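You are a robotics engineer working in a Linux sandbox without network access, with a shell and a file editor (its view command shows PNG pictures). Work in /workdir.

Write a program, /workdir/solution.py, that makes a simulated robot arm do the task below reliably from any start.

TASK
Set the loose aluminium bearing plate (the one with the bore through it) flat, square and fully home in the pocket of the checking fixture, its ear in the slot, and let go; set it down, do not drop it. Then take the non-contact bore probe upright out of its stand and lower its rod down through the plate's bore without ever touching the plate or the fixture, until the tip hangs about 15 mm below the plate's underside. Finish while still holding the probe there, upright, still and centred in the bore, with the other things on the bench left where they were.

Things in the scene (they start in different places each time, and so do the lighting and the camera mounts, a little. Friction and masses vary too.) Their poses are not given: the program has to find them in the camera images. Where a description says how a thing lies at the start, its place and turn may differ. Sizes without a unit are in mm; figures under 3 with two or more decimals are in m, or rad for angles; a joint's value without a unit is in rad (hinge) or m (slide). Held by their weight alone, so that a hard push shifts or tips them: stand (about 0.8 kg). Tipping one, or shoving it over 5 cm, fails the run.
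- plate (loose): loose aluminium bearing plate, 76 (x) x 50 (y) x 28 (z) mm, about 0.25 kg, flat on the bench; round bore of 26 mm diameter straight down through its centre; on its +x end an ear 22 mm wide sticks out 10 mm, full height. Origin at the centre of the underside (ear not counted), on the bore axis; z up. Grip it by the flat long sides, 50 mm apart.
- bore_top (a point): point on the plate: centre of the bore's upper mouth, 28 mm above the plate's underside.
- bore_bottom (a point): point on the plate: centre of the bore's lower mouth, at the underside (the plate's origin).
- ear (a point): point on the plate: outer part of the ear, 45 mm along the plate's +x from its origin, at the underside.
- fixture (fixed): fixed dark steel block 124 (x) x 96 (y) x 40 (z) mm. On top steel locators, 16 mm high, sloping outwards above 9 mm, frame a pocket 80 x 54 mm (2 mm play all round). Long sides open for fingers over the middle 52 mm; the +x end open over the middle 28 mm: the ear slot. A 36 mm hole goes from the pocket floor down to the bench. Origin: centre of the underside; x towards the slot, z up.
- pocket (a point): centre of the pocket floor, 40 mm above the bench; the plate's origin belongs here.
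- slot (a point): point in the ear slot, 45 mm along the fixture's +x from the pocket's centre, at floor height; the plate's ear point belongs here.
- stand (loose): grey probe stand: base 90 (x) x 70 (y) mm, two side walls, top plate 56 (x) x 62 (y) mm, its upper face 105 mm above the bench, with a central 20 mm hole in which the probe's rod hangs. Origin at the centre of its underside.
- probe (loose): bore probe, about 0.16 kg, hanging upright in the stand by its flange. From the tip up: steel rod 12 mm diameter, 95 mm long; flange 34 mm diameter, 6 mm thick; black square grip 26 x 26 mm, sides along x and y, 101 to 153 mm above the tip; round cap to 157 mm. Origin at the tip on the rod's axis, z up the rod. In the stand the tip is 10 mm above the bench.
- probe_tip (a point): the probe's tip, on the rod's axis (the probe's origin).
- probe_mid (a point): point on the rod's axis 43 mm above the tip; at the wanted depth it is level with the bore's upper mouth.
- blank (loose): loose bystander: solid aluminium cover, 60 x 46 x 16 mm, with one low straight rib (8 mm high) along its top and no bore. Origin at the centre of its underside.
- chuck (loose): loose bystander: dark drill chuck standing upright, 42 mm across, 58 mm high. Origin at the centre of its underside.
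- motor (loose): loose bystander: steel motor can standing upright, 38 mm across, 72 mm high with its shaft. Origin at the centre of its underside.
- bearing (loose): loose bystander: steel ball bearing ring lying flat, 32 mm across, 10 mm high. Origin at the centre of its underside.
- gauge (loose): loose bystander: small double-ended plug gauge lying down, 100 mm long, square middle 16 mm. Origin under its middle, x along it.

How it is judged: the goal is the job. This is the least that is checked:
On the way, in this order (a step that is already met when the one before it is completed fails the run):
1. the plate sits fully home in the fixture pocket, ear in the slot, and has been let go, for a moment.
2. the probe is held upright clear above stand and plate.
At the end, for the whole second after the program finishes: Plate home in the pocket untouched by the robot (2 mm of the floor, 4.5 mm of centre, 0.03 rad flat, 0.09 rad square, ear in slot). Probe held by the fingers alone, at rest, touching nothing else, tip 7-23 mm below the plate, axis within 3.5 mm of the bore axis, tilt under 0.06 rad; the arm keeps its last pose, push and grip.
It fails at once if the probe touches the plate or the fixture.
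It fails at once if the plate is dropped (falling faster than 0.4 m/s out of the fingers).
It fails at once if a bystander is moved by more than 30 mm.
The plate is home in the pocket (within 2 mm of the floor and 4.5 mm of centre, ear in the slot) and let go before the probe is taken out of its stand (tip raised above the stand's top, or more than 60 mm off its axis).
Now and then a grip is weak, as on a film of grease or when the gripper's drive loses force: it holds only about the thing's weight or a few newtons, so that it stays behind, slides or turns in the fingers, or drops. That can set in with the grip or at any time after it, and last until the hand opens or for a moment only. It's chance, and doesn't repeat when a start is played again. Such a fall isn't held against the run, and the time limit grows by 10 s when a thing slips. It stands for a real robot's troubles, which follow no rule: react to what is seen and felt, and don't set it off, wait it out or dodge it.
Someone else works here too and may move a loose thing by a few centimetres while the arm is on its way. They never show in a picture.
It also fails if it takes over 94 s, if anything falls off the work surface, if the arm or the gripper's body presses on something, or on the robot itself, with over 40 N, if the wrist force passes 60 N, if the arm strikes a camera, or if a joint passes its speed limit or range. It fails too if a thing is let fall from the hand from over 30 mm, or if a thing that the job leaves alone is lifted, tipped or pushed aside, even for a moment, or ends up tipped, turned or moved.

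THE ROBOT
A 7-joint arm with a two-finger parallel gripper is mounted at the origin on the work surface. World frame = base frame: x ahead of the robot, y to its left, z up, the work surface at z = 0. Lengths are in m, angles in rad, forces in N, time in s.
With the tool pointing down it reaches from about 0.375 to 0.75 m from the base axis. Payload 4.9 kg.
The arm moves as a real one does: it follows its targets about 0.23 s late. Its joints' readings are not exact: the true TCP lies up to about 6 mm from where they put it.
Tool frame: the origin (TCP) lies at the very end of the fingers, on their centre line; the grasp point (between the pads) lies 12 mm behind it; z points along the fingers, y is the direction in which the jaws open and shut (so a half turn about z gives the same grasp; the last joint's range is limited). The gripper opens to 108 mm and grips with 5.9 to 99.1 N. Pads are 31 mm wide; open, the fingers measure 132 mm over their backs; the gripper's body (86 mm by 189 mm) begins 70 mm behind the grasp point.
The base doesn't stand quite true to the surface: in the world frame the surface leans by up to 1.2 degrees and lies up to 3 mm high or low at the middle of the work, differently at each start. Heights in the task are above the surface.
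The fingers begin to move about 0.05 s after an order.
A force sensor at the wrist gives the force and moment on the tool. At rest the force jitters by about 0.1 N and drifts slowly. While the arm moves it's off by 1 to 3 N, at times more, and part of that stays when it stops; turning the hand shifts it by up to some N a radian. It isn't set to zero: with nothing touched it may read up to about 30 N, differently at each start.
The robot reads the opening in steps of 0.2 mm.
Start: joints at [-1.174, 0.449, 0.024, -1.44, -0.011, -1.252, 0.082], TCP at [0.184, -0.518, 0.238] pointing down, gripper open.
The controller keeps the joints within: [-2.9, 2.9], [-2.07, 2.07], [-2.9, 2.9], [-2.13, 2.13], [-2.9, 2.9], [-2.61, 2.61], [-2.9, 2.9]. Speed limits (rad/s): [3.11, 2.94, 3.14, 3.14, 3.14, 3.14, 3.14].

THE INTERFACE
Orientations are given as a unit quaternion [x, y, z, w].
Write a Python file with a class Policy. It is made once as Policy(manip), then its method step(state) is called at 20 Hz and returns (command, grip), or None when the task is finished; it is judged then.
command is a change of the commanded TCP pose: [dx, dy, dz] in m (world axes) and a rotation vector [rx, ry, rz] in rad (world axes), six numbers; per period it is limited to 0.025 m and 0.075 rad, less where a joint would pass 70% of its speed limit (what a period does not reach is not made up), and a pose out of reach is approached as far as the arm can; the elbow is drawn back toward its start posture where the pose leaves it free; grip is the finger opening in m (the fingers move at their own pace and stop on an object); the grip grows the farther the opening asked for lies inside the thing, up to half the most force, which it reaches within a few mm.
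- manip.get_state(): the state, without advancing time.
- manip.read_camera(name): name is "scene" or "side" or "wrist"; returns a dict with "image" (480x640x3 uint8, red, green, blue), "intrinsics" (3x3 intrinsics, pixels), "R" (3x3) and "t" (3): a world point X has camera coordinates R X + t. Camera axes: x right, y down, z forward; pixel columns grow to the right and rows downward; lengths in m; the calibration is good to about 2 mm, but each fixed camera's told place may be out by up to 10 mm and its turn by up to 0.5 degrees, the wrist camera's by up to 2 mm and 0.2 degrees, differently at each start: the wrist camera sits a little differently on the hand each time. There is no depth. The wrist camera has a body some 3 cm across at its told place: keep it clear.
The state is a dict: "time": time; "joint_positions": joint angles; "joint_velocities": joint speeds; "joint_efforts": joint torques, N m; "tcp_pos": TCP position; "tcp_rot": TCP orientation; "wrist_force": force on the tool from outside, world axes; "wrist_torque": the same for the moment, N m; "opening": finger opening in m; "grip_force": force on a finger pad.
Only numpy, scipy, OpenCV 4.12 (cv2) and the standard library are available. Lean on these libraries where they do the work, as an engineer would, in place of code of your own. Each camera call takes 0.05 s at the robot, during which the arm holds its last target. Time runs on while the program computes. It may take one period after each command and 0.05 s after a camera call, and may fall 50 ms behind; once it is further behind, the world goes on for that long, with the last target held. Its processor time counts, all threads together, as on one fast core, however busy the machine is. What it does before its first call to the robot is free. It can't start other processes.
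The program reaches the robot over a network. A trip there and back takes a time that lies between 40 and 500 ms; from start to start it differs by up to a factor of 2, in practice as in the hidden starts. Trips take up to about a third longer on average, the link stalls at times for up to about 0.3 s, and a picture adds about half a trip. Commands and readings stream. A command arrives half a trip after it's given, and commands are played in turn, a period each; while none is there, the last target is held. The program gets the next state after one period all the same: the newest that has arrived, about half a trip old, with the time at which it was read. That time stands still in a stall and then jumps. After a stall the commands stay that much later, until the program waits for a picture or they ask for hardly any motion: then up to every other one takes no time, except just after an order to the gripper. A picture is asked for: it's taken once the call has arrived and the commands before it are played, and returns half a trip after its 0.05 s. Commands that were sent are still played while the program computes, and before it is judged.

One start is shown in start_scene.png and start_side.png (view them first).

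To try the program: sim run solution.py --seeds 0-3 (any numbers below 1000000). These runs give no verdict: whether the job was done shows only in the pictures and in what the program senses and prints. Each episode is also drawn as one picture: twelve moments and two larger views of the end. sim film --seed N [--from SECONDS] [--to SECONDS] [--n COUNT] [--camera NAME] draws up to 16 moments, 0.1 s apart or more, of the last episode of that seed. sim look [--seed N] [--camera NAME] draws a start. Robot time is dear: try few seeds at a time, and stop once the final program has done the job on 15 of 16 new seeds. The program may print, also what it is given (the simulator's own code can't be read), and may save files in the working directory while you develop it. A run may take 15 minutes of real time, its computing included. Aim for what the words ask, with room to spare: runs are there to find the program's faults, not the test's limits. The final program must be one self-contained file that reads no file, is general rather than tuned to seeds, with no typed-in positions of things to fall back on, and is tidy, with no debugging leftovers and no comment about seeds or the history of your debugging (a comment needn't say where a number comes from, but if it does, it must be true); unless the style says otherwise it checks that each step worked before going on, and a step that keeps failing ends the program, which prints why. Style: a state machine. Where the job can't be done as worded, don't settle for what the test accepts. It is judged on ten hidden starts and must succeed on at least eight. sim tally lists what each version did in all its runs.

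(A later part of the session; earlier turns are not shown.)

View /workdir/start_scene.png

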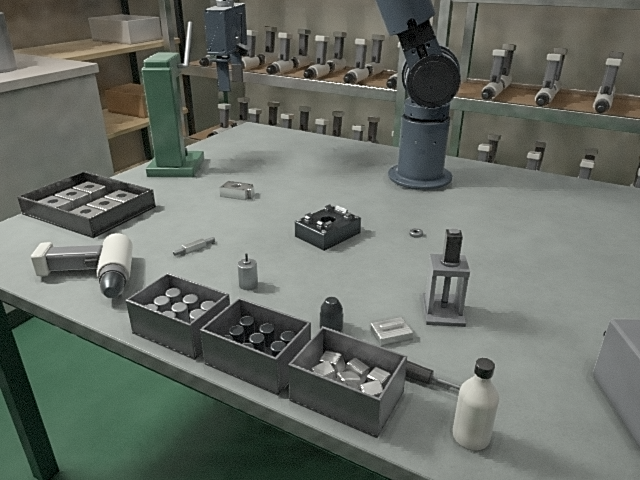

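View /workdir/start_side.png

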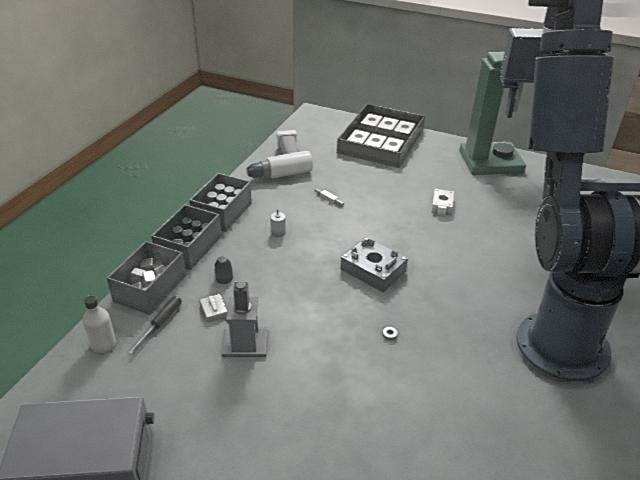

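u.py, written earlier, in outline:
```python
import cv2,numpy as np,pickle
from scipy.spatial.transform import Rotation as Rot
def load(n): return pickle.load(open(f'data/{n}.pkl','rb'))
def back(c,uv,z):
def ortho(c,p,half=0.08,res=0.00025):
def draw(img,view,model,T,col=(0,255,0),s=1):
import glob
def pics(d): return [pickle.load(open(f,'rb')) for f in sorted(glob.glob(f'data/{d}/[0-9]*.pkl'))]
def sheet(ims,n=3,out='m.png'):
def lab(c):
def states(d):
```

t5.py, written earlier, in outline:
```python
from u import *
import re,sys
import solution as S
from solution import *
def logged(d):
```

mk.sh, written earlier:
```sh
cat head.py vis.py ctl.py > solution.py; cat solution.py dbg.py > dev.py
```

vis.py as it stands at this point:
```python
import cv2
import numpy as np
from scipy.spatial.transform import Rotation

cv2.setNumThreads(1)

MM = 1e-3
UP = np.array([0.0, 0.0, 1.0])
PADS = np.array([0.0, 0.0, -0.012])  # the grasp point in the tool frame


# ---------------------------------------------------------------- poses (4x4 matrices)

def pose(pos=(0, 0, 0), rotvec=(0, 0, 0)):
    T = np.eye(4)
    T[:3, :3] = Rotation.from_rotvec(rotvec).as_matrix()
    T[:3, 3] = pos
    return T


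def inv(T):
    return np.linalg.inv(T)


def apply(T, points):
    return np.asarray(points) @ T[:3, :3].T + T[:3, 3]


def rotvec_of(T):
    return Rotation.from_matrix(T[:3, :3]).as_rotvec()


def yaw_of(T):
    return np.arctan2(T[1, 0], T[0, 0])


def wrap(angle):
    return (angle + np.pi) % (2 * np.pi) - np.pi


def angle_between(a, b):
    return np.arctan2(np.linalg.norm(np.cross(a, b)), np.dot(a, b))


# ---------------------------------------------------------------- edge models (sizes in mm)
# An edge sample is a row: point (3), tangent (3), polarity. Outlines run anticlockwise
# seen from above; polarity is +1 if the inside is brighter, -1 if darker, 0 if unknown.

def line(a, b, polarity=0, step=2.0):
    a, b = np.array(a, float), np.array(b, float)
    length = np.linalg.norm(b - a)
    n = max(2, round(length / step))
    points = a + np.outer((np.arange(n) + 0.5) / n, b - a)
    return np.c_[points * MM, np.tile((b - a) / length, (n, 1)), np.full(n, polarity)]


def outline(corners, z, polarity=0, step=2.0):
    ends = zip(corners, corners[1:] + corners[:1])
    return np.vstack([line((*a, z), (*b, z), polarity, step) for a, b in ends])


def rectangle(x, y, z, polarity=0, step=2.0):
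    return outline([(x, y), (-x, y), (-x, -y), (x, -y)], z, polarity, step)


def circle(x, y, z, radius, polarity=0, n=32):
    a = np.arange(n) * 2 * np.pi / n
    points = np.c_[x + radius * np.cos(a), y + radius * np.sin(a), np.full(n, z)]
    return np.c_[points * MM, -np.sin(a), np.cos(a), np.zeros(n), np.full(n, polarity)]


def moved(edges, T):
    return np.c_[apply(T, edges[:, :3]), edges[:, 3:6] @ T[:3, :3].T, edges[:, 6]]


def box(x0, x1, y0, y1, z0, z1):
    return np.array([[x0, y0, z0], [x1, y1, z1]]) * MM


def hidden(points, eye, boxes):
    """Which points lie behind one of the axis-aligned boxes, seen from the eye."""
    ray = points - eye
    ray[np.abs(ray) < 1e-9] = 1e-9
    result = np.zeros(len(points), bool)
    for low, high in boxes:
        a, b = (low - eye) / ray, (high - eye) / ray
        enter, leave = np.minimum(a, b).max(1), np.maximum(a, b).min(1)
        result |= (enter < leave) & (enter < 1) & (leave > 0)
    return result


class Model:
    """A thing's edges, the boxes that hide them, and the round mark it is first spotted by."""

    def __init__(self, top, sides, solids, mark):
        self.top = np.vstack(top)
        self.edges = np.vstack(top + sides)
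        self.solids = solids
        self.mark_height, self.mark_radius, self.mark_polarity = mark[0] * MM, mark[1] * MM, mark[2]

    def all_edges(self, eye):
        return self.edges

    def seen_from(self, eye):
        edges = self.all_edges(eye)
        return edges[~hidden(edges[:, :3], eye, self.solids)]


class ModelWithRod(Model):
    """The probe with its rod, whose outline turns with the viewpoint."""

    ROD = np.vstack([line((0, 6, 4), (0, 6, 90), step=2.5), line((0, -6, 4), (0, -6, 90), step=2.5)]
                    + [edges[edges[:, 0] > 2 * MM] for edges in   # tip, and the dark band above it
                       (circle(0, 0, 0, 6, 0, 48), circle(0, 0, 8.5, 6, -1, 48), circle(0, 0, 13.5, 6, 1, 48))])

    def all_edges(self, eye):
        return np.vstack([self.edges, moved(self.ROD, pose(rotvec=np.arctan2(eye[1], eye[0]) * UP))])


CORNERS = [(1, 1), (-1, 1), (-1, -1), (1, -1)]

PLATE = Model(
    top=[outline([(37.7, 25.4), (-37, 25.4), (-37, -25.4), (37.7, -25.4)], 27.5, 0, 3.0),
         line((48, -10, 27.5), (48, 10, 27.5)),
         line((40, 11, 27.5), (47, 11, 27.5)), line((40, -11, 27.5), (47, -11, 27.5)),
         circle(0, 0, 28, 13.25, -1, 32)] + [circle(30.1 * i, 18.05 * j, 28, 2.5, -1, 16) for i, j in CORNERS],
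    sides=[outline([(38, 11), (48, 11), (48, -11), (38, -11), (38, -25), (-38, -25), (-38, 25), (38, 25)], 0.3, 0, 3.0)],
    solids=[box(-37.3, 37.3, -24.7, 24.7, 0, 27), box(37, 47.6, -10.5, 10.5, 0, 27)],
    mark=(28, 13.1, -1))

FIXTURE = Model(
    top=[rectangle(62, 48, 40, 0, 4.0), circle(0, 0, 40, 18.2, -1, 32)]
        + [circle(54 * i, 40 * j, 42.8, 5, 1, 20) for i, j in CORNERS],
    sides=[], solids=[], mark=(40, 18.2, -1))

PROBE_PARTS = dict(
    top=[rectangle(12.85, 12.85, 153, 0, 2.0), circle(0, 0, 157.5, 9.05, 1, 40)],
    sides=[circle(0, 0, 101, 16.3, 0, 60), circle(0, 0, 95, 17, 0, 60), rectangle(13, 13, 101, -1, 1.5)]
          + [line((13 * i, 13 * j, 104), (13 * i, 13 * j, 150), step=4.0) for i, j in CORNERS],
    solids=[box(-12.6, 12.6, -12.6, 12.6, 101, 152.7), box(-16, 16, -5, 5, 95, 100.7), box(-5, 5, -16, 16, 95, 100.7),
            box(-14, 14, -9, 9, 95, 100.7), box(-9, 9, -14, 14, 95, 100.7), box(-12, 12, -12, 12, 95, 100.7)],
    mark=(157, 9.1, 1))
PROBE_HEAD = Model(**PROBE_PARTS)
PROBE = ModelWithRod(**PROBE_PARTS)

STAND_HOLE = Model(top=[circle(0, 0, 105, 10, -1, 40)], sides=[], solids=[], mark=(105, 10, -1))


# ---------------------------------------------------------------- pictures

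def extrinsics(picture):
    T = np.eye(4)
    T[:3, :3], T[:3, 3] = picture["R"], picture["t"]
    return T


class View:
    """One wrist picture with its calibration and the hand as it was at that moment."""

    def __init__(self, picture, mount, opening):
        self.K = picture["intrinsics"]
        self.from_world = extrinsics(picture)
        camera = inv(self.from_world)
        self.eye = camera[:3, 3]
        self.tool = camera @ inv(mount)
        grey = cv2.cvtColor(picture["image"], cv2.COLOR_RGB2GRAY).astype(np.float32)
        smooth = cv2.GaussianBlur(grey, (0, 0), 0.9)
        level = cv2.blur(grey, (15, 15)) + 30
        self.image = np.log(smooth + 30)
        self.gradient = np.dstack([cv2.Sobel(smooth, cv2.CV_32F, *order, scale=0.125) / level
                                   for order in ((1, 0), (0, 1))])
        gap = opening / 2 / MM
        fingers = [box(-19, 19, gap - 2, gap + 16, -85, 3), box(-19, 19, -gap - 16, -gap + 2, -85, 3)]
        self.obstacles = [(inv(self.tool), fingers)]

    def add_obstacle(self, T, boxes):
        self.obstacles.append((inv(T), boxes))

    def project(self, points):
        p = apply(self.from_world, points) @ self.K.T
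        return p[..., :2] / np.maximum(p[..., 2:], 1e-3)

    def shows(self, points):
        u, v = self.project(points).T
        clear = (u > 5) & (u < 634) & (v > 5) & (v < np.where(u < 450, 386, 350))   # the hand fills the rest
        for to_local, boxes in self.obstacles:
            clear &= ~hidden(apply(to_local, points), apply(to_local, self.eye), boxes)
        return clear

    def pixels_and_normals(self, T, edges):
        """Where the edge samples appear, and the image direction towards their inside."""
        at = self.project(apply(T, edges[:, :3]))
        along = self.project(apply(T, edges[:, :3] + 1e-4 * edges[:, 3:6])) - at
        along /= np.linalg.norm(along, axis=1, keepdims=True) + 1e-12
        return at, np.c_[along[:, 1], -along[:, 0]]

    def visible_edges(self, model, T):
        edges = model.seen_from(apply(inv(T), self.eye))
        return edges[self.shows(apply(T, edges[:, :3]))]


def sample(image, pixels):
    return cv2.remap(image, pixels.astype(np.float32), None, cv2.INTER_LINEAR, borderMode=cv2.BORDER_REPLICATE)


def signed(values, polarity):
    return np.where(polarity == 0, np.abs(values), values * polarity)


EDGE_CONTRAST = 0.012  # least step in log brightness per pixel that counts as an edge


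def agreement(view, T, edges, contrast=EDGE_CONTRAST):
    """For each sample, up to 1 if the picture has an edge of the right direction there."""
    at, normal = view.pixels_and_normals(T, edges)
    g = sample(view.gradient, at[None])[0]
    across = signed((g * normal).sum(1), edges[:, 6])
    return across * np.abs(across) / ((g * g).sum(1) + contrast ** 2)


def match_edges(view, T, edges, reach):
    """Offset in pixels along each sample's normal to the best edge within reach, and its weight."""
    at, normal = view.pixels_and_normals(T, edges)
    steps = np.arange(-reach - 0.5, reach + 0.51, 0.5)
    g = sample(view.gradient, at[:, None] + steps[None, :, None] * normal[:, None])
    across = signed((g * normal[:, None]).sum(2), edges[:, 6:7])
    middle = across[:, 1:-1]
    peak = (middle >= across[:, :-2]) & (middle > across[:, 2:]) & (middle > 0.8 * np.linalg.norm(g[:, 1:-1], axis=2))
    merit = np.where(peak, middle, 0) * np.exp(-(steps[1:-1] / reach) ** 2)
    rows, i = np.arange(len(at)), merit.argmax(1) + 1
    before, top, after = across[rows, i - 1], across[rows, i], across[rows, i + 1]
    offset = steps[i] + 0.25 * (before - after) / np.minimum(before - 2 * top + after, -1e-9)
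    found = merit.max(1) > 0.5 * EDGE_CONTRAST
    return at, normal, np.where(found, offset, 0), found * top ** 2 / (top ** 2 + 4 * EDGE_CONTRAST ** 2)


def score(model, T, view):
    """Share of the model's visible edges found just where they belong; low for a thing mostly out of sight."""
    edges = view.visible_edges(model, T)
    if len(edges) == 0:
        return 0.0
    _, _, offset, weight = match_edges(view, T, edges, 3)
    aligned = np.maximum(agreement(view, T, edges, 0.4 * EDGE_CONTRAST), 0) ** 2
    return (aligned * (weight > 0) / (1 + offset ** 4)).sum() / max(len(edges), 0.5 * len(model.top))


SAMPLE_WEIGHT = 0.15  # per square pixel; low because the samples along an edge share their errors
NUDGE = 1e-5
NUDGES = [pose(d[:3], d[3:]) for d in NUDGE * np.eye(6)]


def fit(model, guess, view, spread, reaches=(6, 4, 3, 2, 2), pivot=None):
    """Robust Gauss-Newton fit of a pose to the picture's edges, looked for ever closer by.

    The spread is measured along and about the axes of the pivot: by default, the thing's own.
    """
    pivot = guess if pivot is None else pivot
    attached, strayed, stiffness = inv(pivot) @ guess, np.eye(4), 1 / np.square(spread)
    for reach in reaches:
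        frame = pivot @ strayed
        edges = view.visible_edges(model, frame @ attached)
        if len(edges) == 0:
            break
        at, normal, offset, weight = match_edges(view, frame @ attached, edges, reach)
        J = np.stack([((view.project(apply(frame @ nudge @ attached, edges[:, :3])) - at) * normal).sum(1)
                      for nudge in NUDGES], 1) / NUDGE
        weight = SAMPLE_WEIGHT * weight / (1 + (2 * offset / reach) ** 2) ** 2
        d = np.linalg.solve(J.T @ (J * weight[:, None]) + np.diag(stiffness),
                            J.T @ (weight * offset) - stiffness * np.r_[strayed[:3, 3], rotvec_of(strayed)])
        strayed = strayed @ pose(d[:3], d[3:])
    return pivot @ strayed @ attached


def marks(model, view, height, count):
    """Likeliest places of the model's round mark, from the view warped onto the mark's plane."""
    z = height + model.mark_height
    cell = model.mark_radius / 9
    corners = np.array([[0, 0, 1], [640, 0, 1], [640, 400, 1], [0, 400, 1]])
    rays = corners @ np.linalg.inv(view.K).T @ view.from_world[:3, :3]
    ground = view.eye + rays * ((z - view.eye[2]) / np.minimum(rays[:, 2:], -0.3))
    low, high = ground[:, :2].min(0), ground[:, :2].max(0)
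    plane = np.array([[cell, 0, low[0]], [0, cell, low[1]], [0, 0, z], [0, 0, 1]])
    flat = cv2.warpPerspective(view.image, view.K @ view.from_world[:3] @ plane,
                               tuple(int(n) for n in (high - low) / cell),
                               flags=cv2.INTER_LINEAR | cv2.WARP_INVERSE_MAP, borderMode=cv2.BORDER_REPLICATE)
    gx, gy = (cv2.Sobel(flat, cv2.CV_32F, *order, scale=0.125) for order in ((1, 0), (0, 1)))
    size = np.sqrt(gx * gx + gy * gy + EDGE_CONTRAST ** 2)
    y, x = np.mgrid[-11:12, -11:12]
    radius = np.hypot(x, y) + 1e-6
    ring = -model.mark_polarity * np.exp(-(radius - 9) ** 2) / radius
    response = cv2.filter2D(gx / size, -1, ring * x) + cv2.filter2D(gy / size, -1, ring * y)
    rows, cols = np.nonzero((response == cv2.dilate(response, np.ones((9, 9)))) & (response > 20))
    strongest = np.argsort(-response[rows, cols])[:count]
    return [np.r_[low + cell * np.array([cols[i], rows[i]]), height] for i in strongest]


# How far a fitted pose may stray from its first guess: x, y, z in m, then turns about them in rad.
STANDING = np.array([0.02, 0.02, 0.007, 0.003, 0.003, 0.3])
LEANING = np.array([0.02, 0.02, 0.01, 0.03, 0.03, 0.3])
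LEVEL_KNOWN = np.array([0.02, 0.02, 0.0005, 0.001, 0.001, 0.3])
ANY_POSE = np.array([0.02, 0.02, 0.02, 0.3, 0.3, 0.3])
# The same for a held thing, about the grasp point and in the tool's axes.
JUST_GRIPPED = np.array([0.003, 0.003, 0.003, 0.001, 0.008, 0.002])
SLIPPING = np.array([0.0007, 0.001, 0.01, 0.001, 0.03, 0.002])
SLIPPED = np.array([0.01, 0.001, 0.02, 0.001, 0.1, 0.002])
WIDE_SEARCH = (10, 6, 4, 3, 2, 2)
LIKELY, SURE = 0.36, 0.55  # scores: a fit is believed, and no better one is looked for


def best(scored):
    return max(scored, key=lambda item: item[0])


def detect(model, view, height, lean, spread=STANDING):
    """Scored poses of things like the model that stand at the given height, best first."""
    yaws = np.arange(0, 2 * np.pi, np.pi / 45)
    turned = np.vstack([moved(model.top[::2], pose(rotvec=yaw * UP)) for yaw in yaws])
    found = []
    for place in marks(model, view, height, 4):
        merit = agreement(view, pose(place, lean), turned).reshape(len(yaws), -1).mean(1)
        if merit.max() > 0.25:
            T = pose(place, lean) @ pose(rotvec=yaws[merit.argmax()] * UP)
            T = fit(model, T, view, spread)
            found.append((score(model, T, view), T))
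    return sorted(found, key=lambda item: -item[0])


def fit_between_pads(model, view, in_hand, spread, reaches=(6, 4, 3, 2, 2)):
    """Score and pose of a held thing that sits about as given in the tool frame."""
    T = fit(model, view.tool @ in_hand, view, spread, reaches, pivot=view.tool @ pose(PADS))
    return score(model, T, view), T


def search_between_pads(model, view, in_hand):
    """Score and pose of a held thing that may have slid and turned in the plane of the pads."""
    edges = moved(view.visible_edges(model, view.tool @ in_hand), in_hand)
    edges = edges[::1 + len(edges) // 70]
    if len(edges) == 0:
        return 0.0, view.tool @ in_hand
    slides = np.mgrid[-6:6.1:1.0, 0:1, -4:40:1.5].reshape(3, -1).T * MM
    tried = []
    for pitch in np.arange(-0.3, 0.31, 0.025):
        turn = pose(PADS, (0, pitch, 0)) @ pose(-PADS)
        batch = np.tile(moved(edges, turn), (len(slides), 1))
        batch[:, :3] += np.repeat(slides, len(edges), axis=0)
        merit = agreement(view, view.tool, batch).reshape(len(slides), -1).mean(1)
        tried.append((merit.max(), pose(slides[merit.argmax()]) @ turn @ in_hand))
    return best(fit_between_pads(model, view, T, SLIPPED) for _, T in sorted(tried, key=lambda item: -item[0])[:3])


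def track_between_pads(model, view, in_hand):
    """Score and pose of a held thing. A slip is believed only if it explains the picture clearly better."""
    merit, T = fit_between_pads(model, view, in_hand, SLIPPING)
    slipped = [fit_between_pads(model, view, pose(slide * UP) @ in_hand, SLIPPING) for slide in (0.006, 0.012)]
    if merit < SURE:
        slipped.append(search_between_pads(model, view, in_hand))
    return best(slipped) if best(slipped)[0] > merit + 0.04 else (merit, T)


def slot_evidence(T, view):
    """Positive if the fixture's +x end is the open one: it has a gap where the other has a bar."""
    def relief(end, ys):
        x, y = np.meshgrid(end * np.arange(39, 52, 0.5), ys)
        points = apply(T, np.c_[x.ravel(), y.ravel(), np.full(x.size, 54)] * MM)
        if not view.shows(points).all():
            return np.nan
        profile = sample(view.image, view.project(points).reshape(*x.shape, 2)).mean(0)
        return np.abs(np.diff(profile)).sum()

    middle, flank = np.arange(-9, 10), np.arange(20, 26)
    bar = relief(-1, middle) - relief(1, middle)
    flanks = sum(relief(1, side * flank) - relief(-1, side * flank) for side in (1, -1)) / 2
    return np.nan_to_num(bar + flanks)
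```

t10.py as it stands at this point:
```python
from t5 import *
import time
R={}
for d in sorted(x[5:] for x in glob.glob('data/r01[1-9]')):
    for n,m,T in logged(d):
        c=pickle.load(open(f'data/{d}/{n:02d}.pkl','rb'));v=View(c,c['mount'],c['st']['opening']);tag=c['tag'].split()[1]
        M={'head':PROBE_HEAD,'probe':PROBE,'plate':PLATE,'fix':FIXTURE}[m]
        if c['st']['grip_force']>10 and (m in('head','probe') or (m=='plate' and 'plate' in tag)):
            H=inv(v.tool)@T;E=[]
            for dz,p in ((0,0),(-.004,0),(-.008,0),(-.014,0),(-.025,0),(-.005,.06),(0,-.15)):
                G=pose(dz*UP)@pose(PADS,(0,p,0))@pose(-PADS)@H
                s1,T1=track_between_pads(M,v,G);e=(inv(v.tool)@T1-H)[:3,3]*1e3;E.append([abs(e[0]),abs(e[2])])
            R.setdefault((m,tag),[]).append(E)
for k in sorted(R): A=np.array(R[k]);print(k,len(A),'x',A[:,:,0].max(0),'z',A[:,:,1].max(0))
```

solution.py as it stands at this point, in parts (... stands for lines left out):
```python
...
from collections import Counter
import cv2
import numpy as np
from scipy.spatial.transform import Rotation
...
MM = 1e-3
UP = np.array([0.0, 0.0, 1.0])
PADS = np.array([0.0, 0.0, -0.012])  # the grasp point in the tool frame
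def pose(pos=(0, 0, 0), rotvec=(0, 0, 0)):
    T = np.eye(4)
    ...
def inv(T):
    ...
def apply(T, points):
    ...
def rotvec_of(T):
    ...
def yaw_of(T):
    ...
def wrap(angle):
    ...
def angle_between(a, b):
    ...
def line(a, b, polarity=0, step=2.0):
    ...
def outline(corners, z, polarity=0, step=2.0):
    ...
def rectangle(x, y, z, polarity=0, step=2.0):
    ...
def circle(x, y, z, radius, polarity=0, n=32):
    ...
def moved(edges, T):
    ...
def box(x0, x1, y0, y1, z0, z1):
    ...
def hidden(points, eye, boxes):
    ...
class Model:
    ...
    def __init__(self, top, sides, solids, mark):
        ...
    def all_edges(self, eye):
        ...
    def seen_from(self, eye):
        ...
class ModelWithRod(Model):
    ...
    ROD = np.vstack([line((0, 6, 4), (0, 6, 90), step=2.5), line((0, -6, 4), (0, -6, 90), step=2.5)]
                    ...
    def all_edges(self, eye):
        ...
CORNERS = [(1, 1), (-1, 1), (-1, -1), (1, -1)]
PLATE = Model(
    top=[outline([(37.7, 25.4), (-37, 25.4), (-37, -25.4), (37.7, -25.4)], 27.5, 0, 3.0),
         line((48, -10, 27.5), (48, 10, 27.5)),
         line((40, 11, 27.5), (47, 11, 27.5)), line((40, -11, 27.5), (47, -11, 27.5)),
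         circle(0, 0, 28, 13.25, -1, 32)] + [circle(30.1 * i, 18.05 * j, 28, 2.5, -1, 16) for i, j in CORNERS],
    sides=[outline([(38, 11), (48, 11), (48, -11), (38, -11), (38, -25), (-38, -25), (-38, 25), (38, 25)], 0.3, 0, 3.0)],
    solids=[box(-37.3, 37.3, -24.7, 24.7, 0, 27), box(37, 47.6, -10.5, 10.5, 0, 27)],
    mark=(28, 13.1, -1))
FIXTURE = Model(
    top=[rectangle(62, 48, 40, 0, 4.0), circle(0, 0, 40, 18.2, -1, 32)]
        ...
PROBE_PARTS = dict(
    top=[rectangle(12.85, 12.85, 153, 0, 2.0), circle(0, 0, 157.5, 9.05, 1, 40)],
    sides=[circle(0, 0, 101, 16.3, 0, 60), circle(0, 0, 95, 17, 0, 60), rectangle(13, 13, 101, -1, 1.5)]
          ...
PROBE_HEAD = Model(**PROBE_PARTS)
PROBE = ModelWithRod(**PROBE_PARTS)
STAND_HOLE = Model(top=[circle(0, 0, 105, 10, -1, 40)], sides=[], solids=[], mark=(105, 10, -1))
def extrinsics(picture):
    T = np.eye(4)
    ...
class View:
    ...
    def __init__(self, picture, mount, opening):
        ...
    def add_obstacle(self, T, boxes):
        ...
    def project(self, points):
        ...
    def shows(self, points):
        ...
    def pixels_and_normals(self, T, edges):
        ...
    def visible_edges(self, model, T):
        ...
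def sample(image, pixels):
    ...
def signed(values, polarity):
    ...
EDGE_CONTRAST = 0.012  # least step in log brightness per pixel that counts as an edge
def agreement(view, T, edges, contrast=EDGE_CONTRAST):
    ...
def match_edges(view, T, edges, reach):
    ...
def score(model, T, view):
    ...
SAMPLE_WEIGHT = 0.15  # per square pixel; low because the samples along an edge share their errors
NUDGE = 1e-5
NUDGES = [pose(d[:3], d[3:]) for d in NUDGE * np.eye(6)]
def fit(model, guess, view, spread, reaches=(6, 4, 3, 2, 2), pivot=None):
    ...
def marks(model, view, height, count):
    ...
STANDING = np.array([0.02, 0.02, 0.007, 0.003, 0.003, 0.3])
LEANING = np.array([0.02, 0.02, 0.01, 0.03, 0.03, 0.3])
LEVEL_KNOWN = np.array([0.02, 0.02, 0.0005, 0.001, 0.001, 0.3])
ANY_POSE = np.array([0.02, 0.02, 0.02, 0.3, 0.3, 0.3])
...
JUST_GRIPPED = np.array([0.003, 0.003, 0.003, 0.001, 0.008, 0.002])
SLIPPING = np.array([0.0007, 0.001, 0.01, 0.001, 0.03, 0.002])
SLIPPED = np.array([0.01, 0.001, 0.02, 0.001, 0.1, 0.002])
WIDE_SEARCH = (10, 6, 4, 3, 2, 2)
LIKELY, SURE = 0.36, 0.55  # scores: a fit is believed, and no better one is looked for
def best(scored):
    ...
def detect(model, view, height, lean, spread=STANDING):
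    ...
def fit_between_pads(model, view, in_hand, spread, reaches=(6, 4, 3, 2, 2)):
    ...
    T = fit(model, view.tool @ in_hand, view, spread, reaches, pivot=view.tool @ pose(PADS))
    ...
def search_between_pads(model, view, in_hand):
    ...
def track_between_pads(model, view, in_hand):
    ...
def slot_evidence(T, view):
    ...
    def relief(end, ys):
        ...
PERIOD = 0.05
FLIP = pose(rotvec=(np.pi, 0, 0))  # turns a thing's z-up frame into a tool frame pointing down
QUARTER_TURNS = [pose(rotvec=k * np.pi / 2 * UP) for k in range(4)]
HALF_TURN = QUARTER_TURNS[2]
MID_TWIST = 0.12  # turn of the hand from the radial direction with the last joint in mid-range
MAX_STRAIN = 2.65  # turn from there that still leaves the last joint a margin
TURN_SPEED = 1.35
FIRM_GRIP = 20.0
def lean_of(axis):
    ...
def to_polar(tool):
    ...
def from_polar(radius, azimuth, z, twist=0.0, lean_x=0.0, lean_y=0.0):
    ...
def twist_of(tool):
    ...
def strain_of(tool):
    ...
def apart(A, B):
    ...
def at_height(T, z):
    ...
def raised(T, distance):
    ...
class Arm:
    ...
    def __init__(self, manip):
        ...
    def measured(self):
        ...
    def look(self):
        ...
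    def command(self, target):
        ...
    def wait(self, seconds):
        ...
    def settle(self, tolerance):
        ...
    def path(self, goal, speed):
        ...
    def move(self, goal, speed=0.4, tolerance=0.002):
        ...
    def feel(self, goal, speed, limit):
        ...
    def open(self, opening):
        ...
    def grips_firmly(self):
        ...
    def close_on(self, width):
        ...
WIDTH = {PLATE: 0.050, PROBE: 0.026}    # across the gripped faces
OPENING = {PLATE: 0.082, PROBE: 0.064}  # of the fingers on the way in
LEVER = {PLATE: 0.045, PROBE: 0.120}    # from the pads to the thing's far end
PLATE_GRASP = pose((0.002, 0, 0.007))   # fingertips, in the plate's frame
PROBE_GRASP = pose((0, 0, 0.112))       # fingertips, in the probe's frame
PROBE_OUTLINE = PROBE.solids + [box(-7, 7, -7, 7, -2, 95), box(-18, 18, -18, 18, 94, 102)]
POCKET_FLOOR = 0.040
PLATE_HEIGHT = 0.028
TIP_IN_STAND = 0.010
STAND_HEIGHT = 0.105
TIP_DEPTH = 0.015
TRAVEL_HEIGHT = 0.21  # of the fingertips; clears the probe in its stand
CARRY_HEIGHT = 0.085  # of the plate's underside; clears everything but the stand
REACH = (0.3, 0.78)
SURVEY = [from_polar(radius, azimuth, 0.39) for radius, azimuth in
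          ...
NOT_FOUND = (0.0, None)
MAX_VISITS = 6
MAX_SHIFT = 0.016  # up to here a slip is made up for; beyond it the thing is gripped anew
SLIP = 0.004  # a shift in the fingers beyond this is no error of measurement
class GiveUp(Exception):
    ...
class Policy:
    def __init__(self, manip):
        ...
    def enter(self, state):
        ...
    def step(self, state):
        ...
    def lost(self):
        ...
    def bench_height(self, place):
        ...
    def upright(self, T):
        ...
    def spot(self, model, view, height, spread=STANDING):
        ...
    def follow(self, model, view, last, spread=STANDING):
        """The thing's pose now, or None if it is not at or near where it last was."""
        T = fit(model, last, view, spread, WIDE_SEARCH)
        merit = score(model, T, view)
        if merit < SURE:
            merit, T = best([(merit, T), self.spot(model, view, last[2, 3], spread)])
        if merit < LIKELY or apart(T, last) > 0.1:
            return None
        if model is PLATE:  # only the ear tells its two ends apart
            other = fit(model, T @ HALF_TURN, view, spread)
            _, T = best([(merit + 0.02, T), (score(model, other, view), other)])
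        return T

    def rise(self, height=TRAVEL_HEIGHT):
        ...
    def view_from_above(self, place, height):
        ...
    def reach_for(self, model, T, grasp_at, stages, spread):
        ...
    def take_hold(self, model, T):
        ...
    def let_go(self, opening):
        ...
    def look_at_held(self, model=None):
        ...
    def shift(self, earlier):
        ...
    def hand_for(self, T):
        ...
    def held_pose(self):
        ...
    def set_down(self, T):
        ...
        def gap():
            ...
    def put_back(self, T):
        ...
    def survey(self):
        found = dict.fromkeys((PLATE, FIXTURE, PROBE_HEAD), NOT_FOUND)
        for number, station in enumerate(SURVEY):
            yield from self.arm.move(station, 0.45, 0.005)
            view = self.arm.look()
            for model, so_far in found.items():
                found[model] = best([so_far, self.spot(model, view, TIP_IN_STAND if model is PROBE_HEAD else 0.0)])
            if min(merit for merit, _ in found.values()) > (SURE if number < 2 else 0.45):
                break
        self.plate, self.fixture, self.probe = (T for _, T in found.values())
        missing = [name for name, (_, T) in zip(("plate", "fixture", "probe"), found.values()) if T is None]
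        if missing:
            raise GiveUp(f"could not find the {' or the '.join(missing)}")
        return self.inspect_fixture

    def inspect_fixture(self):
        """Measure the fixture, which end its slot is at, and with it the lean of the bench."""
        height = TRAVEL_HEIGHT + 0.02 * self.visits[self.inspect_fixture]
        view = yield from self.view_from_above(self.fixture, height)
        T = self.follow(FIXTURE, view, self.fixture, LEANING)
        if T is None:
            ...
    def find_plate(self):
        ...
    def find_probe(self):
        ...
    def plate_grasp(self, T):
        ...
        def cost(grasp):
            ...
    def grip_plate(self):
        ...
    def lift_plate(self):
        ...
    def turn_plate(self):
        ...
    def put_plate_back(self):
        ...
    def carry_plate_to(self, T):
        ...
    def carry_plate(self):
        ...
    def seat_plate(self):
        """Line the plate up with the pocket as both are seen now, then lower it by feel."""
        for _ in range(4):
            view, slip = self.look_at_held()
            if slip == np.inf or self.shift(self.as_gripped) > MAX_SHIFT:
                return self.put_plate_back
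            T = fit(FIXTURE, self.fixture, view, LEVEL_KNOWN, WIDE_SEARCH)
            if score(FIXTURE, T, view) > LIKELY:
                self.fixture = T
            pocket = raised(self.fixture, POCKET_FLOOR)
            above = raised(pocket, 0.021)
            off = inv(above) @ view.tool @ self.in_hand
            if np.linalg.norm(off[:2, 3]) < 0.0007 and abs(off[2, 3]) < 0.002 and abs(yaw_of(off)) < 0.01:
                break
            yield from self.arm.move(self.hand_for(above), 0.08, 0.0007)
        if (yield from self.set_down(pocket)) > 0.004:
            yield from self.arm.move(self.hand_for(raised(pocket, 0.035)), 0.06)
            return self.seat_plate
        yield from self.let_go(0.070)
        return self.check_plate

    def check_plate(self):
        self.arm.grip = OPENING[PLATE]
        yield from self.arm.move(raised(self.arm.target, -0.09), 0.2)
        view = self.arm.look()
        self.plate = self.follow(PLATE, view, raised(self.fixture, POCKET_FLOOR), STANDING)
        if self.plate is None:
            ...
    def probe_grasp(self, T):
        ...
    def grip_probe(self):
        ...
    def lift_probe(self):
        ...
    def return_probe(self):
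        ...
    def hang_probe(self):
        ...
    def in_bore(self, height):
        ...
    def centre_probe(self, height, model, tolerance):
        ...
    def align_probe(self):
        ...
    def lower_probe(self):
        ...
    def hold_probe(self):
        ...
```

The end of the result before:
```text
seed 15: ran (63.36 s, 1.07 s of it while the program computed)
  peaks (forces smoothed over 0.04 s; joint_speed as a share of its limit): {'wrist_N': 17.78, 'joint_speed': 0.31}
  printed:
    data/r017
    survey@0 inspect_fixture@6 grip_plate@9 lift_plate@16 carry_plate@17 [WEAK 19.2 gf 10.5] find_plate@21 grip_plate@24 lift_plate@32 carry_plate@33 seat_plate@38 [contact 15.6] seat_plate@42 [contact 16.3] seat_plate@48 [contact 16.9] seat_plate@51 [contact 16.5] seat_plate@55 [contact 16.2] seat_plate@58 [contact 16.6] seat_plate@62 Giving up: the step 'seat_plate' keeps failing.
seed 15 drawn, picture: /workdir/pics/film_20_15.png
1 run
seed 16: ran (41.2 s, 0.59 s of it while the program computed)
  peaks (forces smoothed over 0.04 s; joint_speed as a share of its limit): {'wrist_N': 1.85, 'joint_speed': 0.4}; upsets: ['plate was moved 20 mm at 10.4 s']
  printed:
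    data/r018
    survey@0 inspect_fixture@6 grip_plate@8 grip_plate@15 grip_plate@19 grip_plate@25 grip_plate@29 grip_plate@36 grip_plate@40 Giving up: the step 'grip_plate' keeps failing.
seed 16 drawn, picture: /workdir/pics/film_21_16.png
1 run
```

```bash
cd /workdir; grep -A50 -m1 'grip_plate' data/r018/log.txt | cut -c1-120| head -30;echo; grep -A42 -m1 'grip_plate' data/r017/log.txt| cut -c1-120; python3 -c "
from u import *
P=pics('r018');Q=pics('r017');sheet(map(lab,P[4:10]+Q[4:7]+Q[9:11]+Q[17:18]))"
```

View /workdir/m.png

```text
8.3 grip_plate
    #6 plate 0.09 W [444.2  397.56  -6.47] yaw 2.386 n [3.87 0.63] H [ -1.57  -0.28 143.92] [0.23 0.27]
    #6 plate 0.86 W [465.64 393.23  -1.33] yaw 2.400 n [3.87 0.63] H [-20.25  11.07 138.7 ] [0.22 0.27]
    #6 plate 0.00 W [427.49 233.24  -0.12] yaw -2.234 n [3.82 0.63] H [-100.67 -132.4   137.68] [0.27 0.23]
    #6 plate 0.75 W [465.54 393.36  -1.16] yaw -0.743 n [3.85 0.65] H [-20.08  11.09 138.53] [0.26 0.27]
    #7 plate 0.75 W [465.56 393.23  -0.71] yaw 2.399 n [3.94 0.72] H [-1.9  -0.01 42.39] [0.17 0.77]
    #7 plate 0.70 W [465.39 393.45  -0.15] yaw -0.743 n [3.83 0.83] H [-1.62  0.04 41.83] [0.33 0.78]
    #8 plate 0.63 W [465.56 393.29  -0.55] yaw 2.398 n [3.98 0.79] H [-1.88  0.76  7.56] [ 0.51 -0.85]
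    #8 plate 0.69 W [465.32 393.54  -0.18] yaw -0.746 n [3.87 0.84] H [-1.53  0.77  7.18] [ 0.61 -0.88]
14.8 grip_plate
    #9 plate 0.80 W [465.11 395.48  -0.68] yaw -0.742 n [3.95 1.25] H [ -3.58  -1.46 137.63] [-0.14 -0.2 ]
    #9 plate 0.86 W [465.46 394.98   0.67] yaw 2.399 n [4.01 1.72] H [ -2.98  -1.33 136.28] [-0.42 -0.58]
18.8 grip_plate
    #10 plate 0.85 W [465.46 393.3   -1.09] yaw 2.399 n [3.77 1.36] H [ -2.77  -1.17 139.41] [-0.22  0.28]
    #10 plate 0.77 W [465.39 393.4   -1.01] yaw -0.743 n [3.5  1.03] H [ -2.64  -1.14 139.32] [-0.25 -0.15]
    #11 plate 0.75 W [465.45 393.36  -0.48] yaw 2.398 n [3.8  1.43] H [-1.83  0.38 42.19] [0.38 0.12]
    #11 plate 0.72 W [465.4  393.42  -0.22] yaw -0.744 n [3.74 1.51] H [-1.75  0.39 41.93] [0.47 0.14]
    #12 plate 0.61 W [465.46 393.35  -0.45] yaw 2.397 n [3.79 1.47] H [-1.88  0.64  7.4 ] [ 0.47 -0.63]
    #12 plate 0.66 W [465.33 393.5   -0.27] yaw -0.746 n [3.72 1.5 ] H [-1.68  0.67  7.21] [ 0.54 -0.66]
25.3 grip_plate
    #13 plate 0.80 W [465.09 395.52  -0.64] yaw -0.742 n [3.79 1.92] H [ -3.4   -1.49 137.43] [-0.21 -0.07]
    #13 plate 0.87 W [465.39 395.08   0.48] yaw 2.400 n [3.88 2.37] H [ -2.88  -1.37 136.31] [-0.45 -0.46]
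29.1 grip_plate
    #14 plate 0.84 W [465.44 393.34  -0.93] yaw 2.399 n [3.68 2.  ] H [ -2.99  -1.07 138.88] [-0.1  -0.09]
    #14 plate 0.75 W [465.36 393.48  -0.63] yaw -0.744 n [3.44 1.67] H [ -2.83  -1.03 138.59] [-0.14 -0.49]
    #15 plate 0.73 W [465.48 393.31  -0.51] yaw 2.398 n [3.74 2.05] H [-1.92  0.34 42.23] [0.35 0.1 ]
    #15 plate 0.70 W [465.4  393.42  -0.15] yaw -0.744 n [3.69 2.1 ] H [-1.79  0.36 41.87] [0.42 0.1 ]
    #16 plate 0.61 W [465.49 393.32  -0.47] yaw 2.398 n [3.73 2.11] H [-1.9   0.59  7.35] [ 0.48 -0.53]
    #16 plate 0.67 W [465.32 393.5   -0.22] yaw -0.744 n [3.64 2.13] H [-1.65  0.6   7.1 ] [ 0.56 -0.58]
35.6 grip_plate

8.5 grip_plate
    #6 plate 0.87 W [ 378.28 -279.88   -6.08] yaw -0.708 n [  2.14 -13.14] H [ -1.8    0.43 140.52] [-0.88  0.05]
    #6 plate 0.74 W [ 378.42 -279.98   -6.12] yaw 2.434 n [  2.07 -13.04] H [ -1.62   0.42 140.55] [-1.    0.03]
    #7 plate 0.82 W [ 378.41 -280.17   -6.07] yaw -0.707 n [  1.95 -12.92] H [-2.04  0.39 42.88] [ 0.81 -0.72]
    #7 plate 0.72 W [ 378.54 -280.37   -5.5 ] yaw 2.434 n [  2.14 -12.94] H [-1.81  0.45 42.31] [ 0.97 -0.82]
    #8 plate 0.75 W [ 378.46 -280.19   -6.02] yaw -0.709 n [  1.79 -12.76] H [-2.06 -0.02  7.67] [ 0.16 -0.08]
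    #8 plate 0.69 W [ 378.61 -280.31   -6.01] yaw 2.433 n [  1.89 -12.75] H [-1.87 -0.04  7.65] [ 0.23 -0.15]
    #9 plate 0.71 W [ 379.95 -279.09   -5.81] yaw -0.708 n [  0.02 -11.03] H [-1.62 -1.92  6.76] [-2.74 -0.02]
16.2 lift_plate
    #10 plate 0.69 W [ 378.59 -280.11    5.32] yaw -0.709 n [-2.07 -9.51] H [-1.52 -1.96  6.89] [-7.6  -0.03]
    #10 plate 0.68 W [ 378.53 -280.12    5.01] yaw -0.709 n [-2.5  -9.14] H [-1.56 -1.91  7.2 ] [-8.16 -0.03]
    #10 plate 0.17 W [ 378.39 -279.82   -7.03] yaw -0.709 n [  4.51 -15.15] H [-1.71 -1.95 19.24] [ 1.07 -0.03]
   slip 0.2
17.2 carry_plate
21.1 find_plate
    #11 plate 0.92 W [ 409.21 -231.84   -6.46] yaw -0.100 n [  2.33 -13.62] H [ 26.16  -2.   286.31] [ 8.7  10.05]
    #11 plate 0.01 W [ 182.56 -197.29   -3.02] yaw -2.930 n [  2.31 -13.32] H [-187.66   80.74  282.85] [8.52 9.8 ]
    #11 plate 0.00 W [356.52 107.92  -2.9 ] yaw 1.536 n [  2.31 -13.32] H [-188.51 -270.56  282.94] [8.52 9.8 ]
    #11 plate 0.00 W [346.34  91.91  -2.9 ] yaw 1.815 n [  2.31 -13.32] H [-189.39 -251.6   282.93] [8.52 9.8 ]
23.5 grip_plate
    #12 plate 0.85 W [ 408.55 -232.36   -6.04] yaw -0.098 n [  2.09 -13.24] H [ -2.81   0.25 137.22] [0.46 0.3 ]
    #12 plate 0.74 W [ 409.   -232.52   -4.84] yaw 3.044 n [  1.93 -12.96] H [ -2.35   0.35 136.02] [0.27 0.04]
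    #13 plate 0.73 W [ 408.67 -232.54   -5.88] yaw -0.099 n [  1.71 -13.18] H [-2.21  0.01 42.73] [0.67 0.38]
    #13 plate 0.71 W [ 409.22 -232.79   -4.72] yaw 3.042 n [  1.84 -13.07] H [-1.63  0.19 41.56] [0.78 0.26]
    #14 plate 0.59 W [ 408.82 -232.69   -5.36] yaw -0.097 n [  1.46 -13.17] H [-1.77  0.09  6.65] [-0.23  0.06]
    #14 plate 0.63 W [ 409.33 -232.82   -4.98] yaw 3.043 n [  1.38 -13.1 ] H [-1.25  0.16  6.26] [-0.32 -0.01]
    #15 plate 0.56 W [ 410.06 -230.73   -4.33] yaw 3.043 n [  1.25 -13.04] H [-0.77 -2.    5.42] [-0.32 -0.01]
32.2 lift_plate
    #16 plate 0.54 W [ 409.39 -232.66    6.77] yaw 3.043 n [  1.39 -13.24] H [-0.74 -2.01  5.3 ] [-0.18 -0.02]
    #16 plate 0.19 W [ 409.51 -232.48    2.19] yaw 3.043 n [  2.84 -13.4 ] H [-0.63 -2.14  9.89] [ 1.28 -0.01]
    #16 plate 0.26 W [ 410.1  -232.48   -6.06] yaw 3.042 n [-20.69 -11.05] H [-0.01 -2.09 18.13] [-22.37  -0.01]
    #16 plate 0.53 W [ 409.4  -232.67    6.79] yaw 3.043 n [  1.19 -13.22] H [-0.73 -2.    5.28] [-0.39 -0.02]
    #16 plate 0.54 W [ 409.46 -232.68    6.81] yaw 3.043 n [ -0.21 -13.08] H [-0.67 -2.    5.26] [-1.79 -0.02]
    #16 plate 0.53 W [ 409.6  -232.68    6.64] yaw 3.042 n [ -5.41 -12.56] H [-0.53 -2.01  5.43] [-7.02 -0.03]
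   slip 0.1
33.2 carry_plate
37.9 seat_plate
    #17 plate 0.59 W [657.28 106.56  86.09] yaw -0.370 n [ -1.18 -11.68] H [-0.7  -1.99  5.34] [ 3.92 -0.04]
    #17 plate 0.30 W [656.97 106.71  81.75] yaw -0.370 n [ 12.44 -16.95] H [-0.39 -2.    9.68] [-10.69  -0.04]
    #17 plate 0.30 W [656.84 106.88  75.18] yaw -0.370 n [ 12.05 -16.8 ] H [-0.26 -1.97 16.26] [-10.27  -0.04]
   slip 0.2
    #17 fix 0.35 W [656.63 105.65   1.08] yaw -0.368 n [  2.31 -13.32] H [-1.02 -4.02 90.34] [ 0.07 -0.31]
    #18 plate 0.61 W [657.45 106.    62.68] yaw -0.370 n [  0.82 -12.91] H [-0.63 -2.01  5.05] [ 5.44 -0.07]
```

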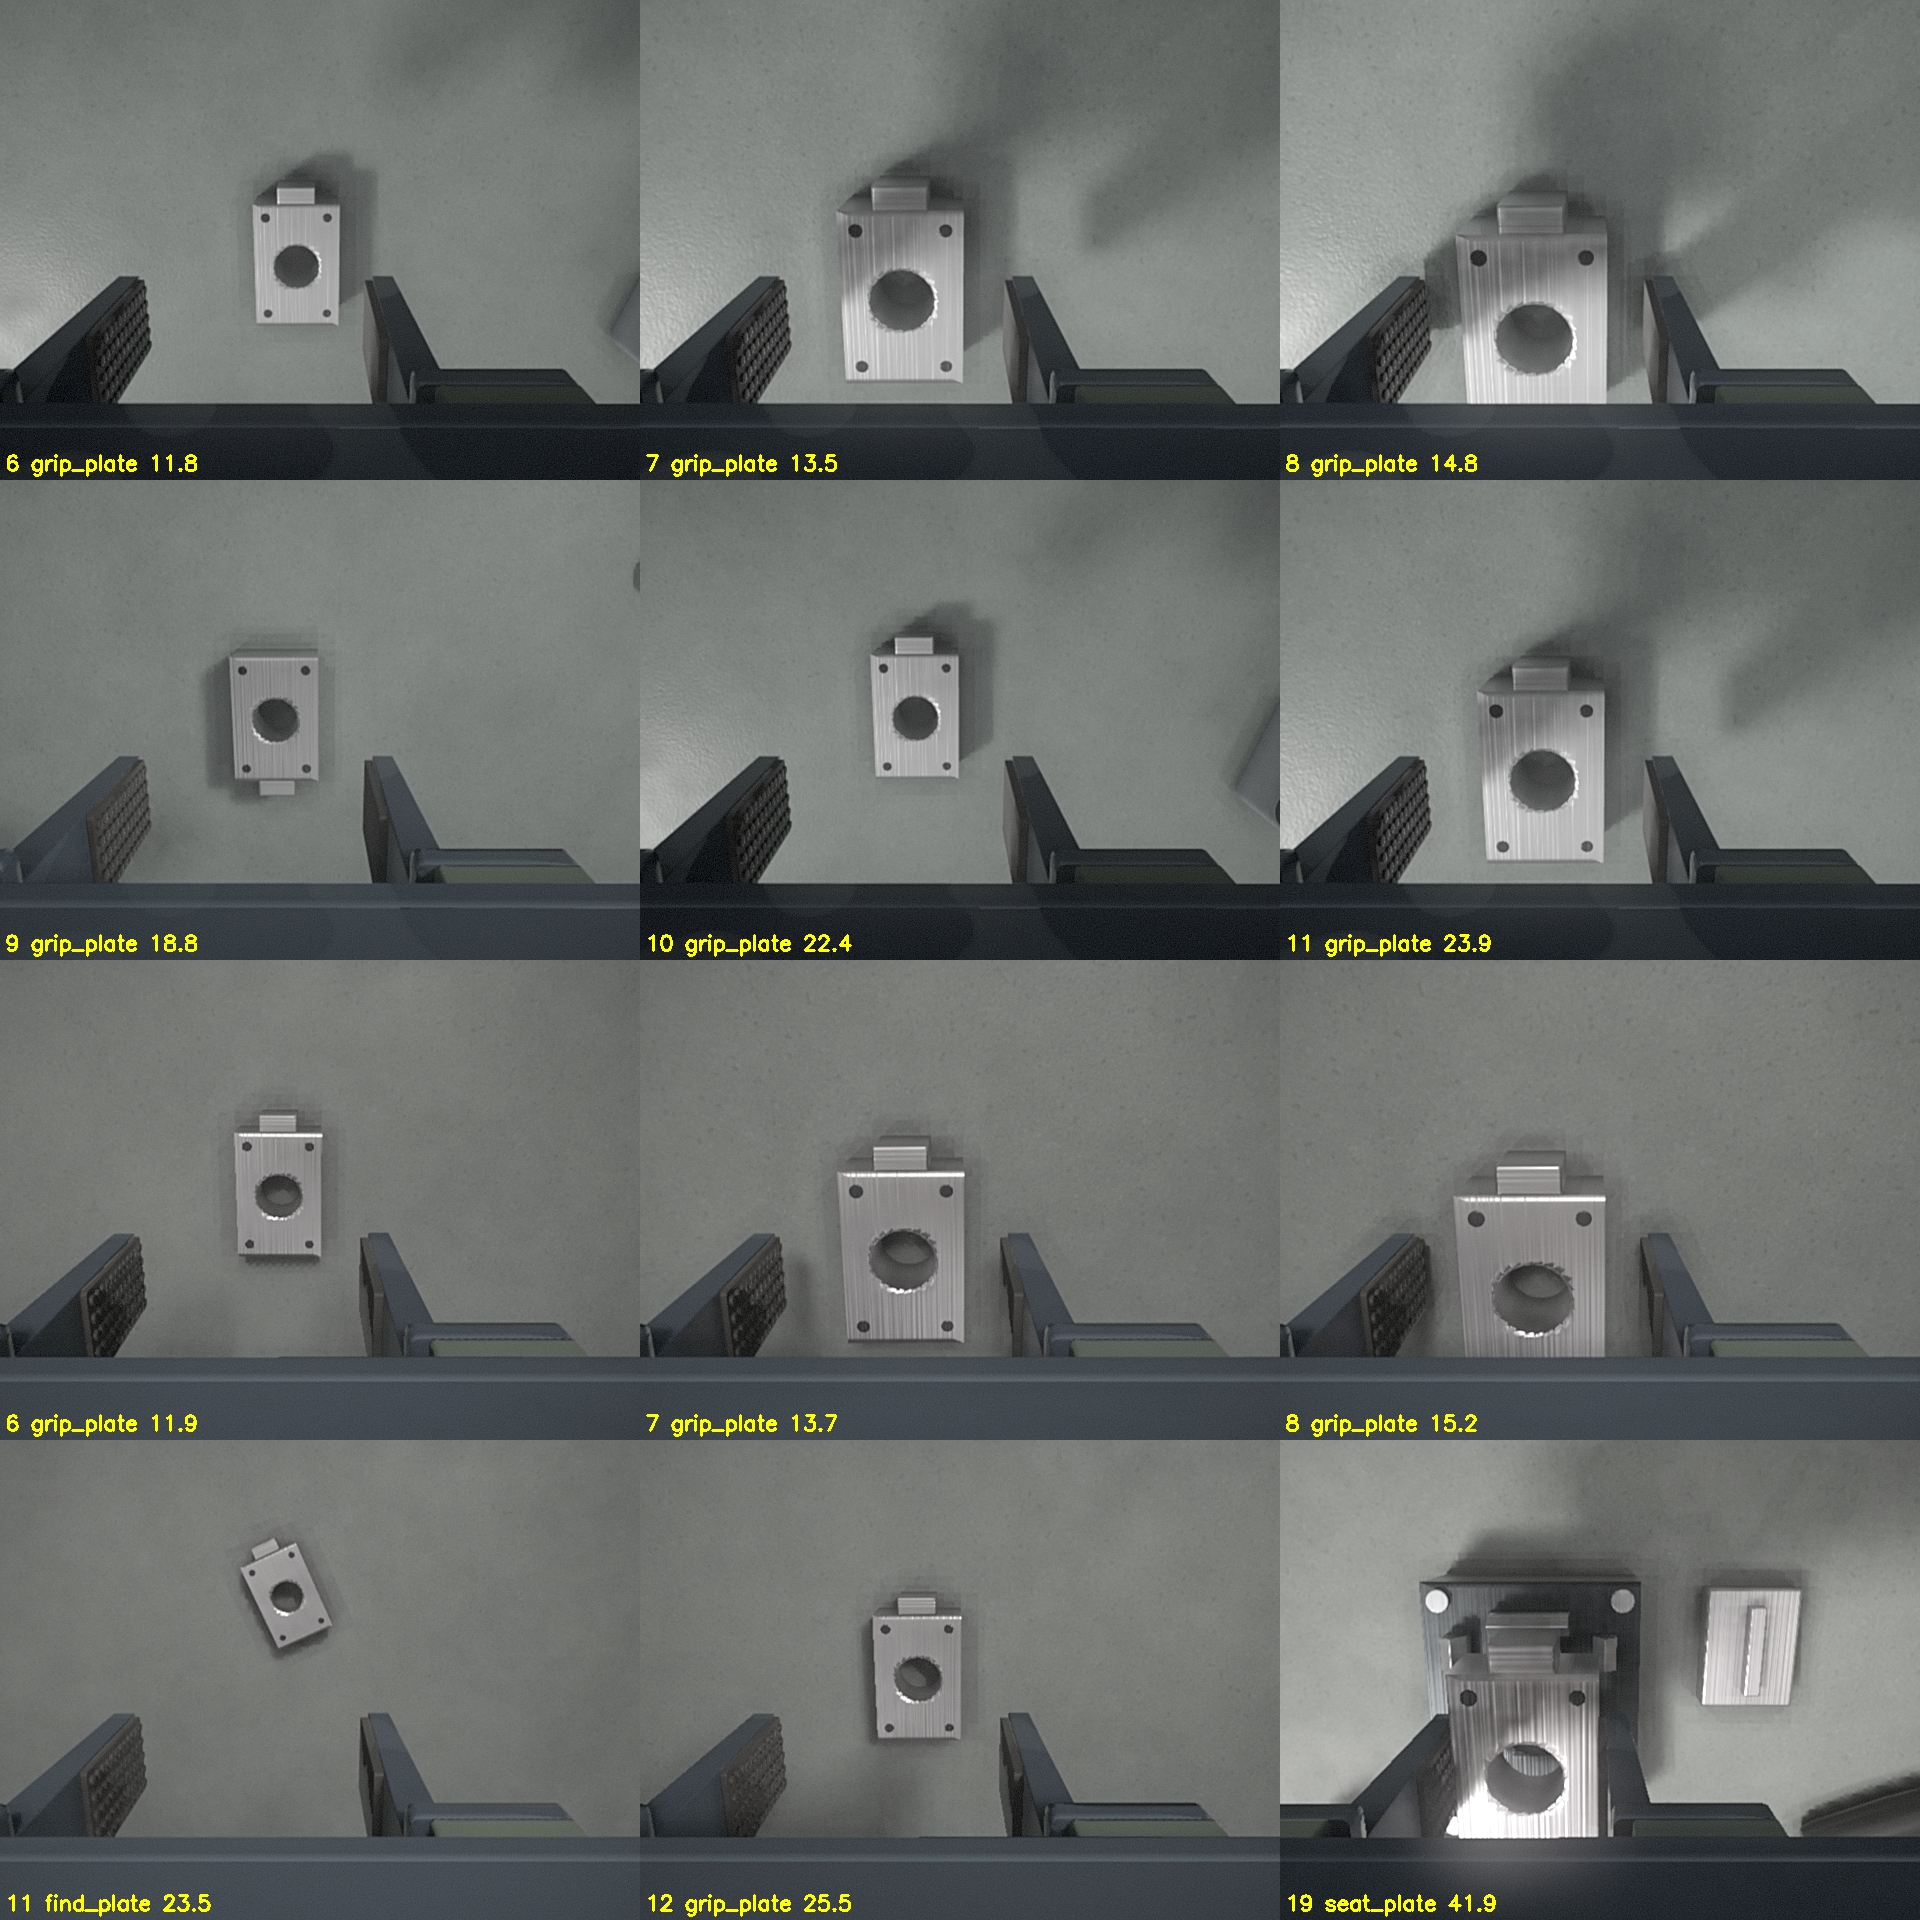

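```bash
cd /workdir; python3 - <<'E'
def between(a,b,new):
    global s
    i=s.index(a); j=s.index(b,i) if b else len(s); s=s[:i]+new+s[j:]
def rep(a,b):
    global s
    assert a in s,a; s=s.replace(a,b)
s=open('vis.py').read()
between("PLATE = Model(","         circle(0, 0, 28, 13.25",'''EAR = np.vstack([line((48, -10, 27.5), (48, 10, 27.5)),
                 line((40, 11, 27.5), (47, 11, 27.5)), line((40, -11, 27.5), (47, -11, 27.5))])

PLATE = Model(
    top=[outline([(37.7, 25.4), (-37, 25.4), (-37, -25.4), (37.7, -25.4)], 27.5, 0, 3.0), EAR,
''')
rep("def slot_evidence(",'''def ear_evidence(T, view):
    """Positive if the plate's ear is at its +x end; zero unless both ends are in sight."""
    ends = T, T @ pose(rotvec=np.pi * UP)
    if not all(view.shows(apply(end, EAR[:, :3])).all() for end in ends):
        return 0.0
    front, back = (match_edges(view, end, EAR, 2)[3].mean() for end in ends)
    return front - back


def slot_evidence(''')
open('vis.py','w').write(s)
s=open('ctl.py').read()
between("        if model is PLATE:  # only","        return T\n",'''        if model is PLATE and ear_evidence(T, view) < -0.2:
            return fit(model, T @ HALF_TURN, view, spread)
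''')
open('ctl.py','w').write(s)
E
sh mk.sh; cat > t11.py <<'E'
from t5 import *
R={}
for d in sorted(x[5:] for x in glob.glob('data/r0*'))[:-2]:
    for n,m,T in logged(d):
        c=pickle.load(open(f'data/{d}/{n:02d}.pkl','rb'));tag=c['tag'].split()[1]
        if m=='plate' and tag in('survey','grip_plate','check_plate'):
            v=View(c,c['mount'],c['st']['opening']);T=fit(PLATE,T,v,STANDING);W=fit(PLATE,T@HALF_TURN,v,STANDING)
            e=ear_evidence(T,v)
            if e: R.setdefault(tag,[]).append((e,-ear_evidence(W,v)))
        if m=='fix' and tag=='inspect_fixture': R.setdefault('slot',[]).append((abs(slot_evidence(T,View(c,c['mount'],.1))),)*2)
for k in R: print(k,len(R[k]),np.sort(R[k],axis=0)[:8].T)
E
OMP_NUM_THREADS=1 python3 t11.py
```

```text
survey 11 [[0.425 0.496 0.517 0.649 0.727 0.744 0.936 0.958]
 [0.466 0.551 0.57  0.648 0.792 0.855 0.936 0.958]]
slot 12 [[1.456 1.467 1.667 1.698 1.86  1.926 1.935 1.994]
 [1.456 1.467 1.667 1.698 1.86  1.926 1.935 1.994]]
grip_plate 15 [[0.463 0.746 0.859 0.91  0.914 0.914 0.917 0.919]
 [0.465 0.746 0.838 0.899 0.917 0.919 0.937 0.939]]
check_plate 12 [[0.363 0.378 0.394 0.403 0.428 0.435 0.437 0.438]
 [0.379 0.394 0.414 0.427 0.43  0.436 0.437 0.438]]
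```

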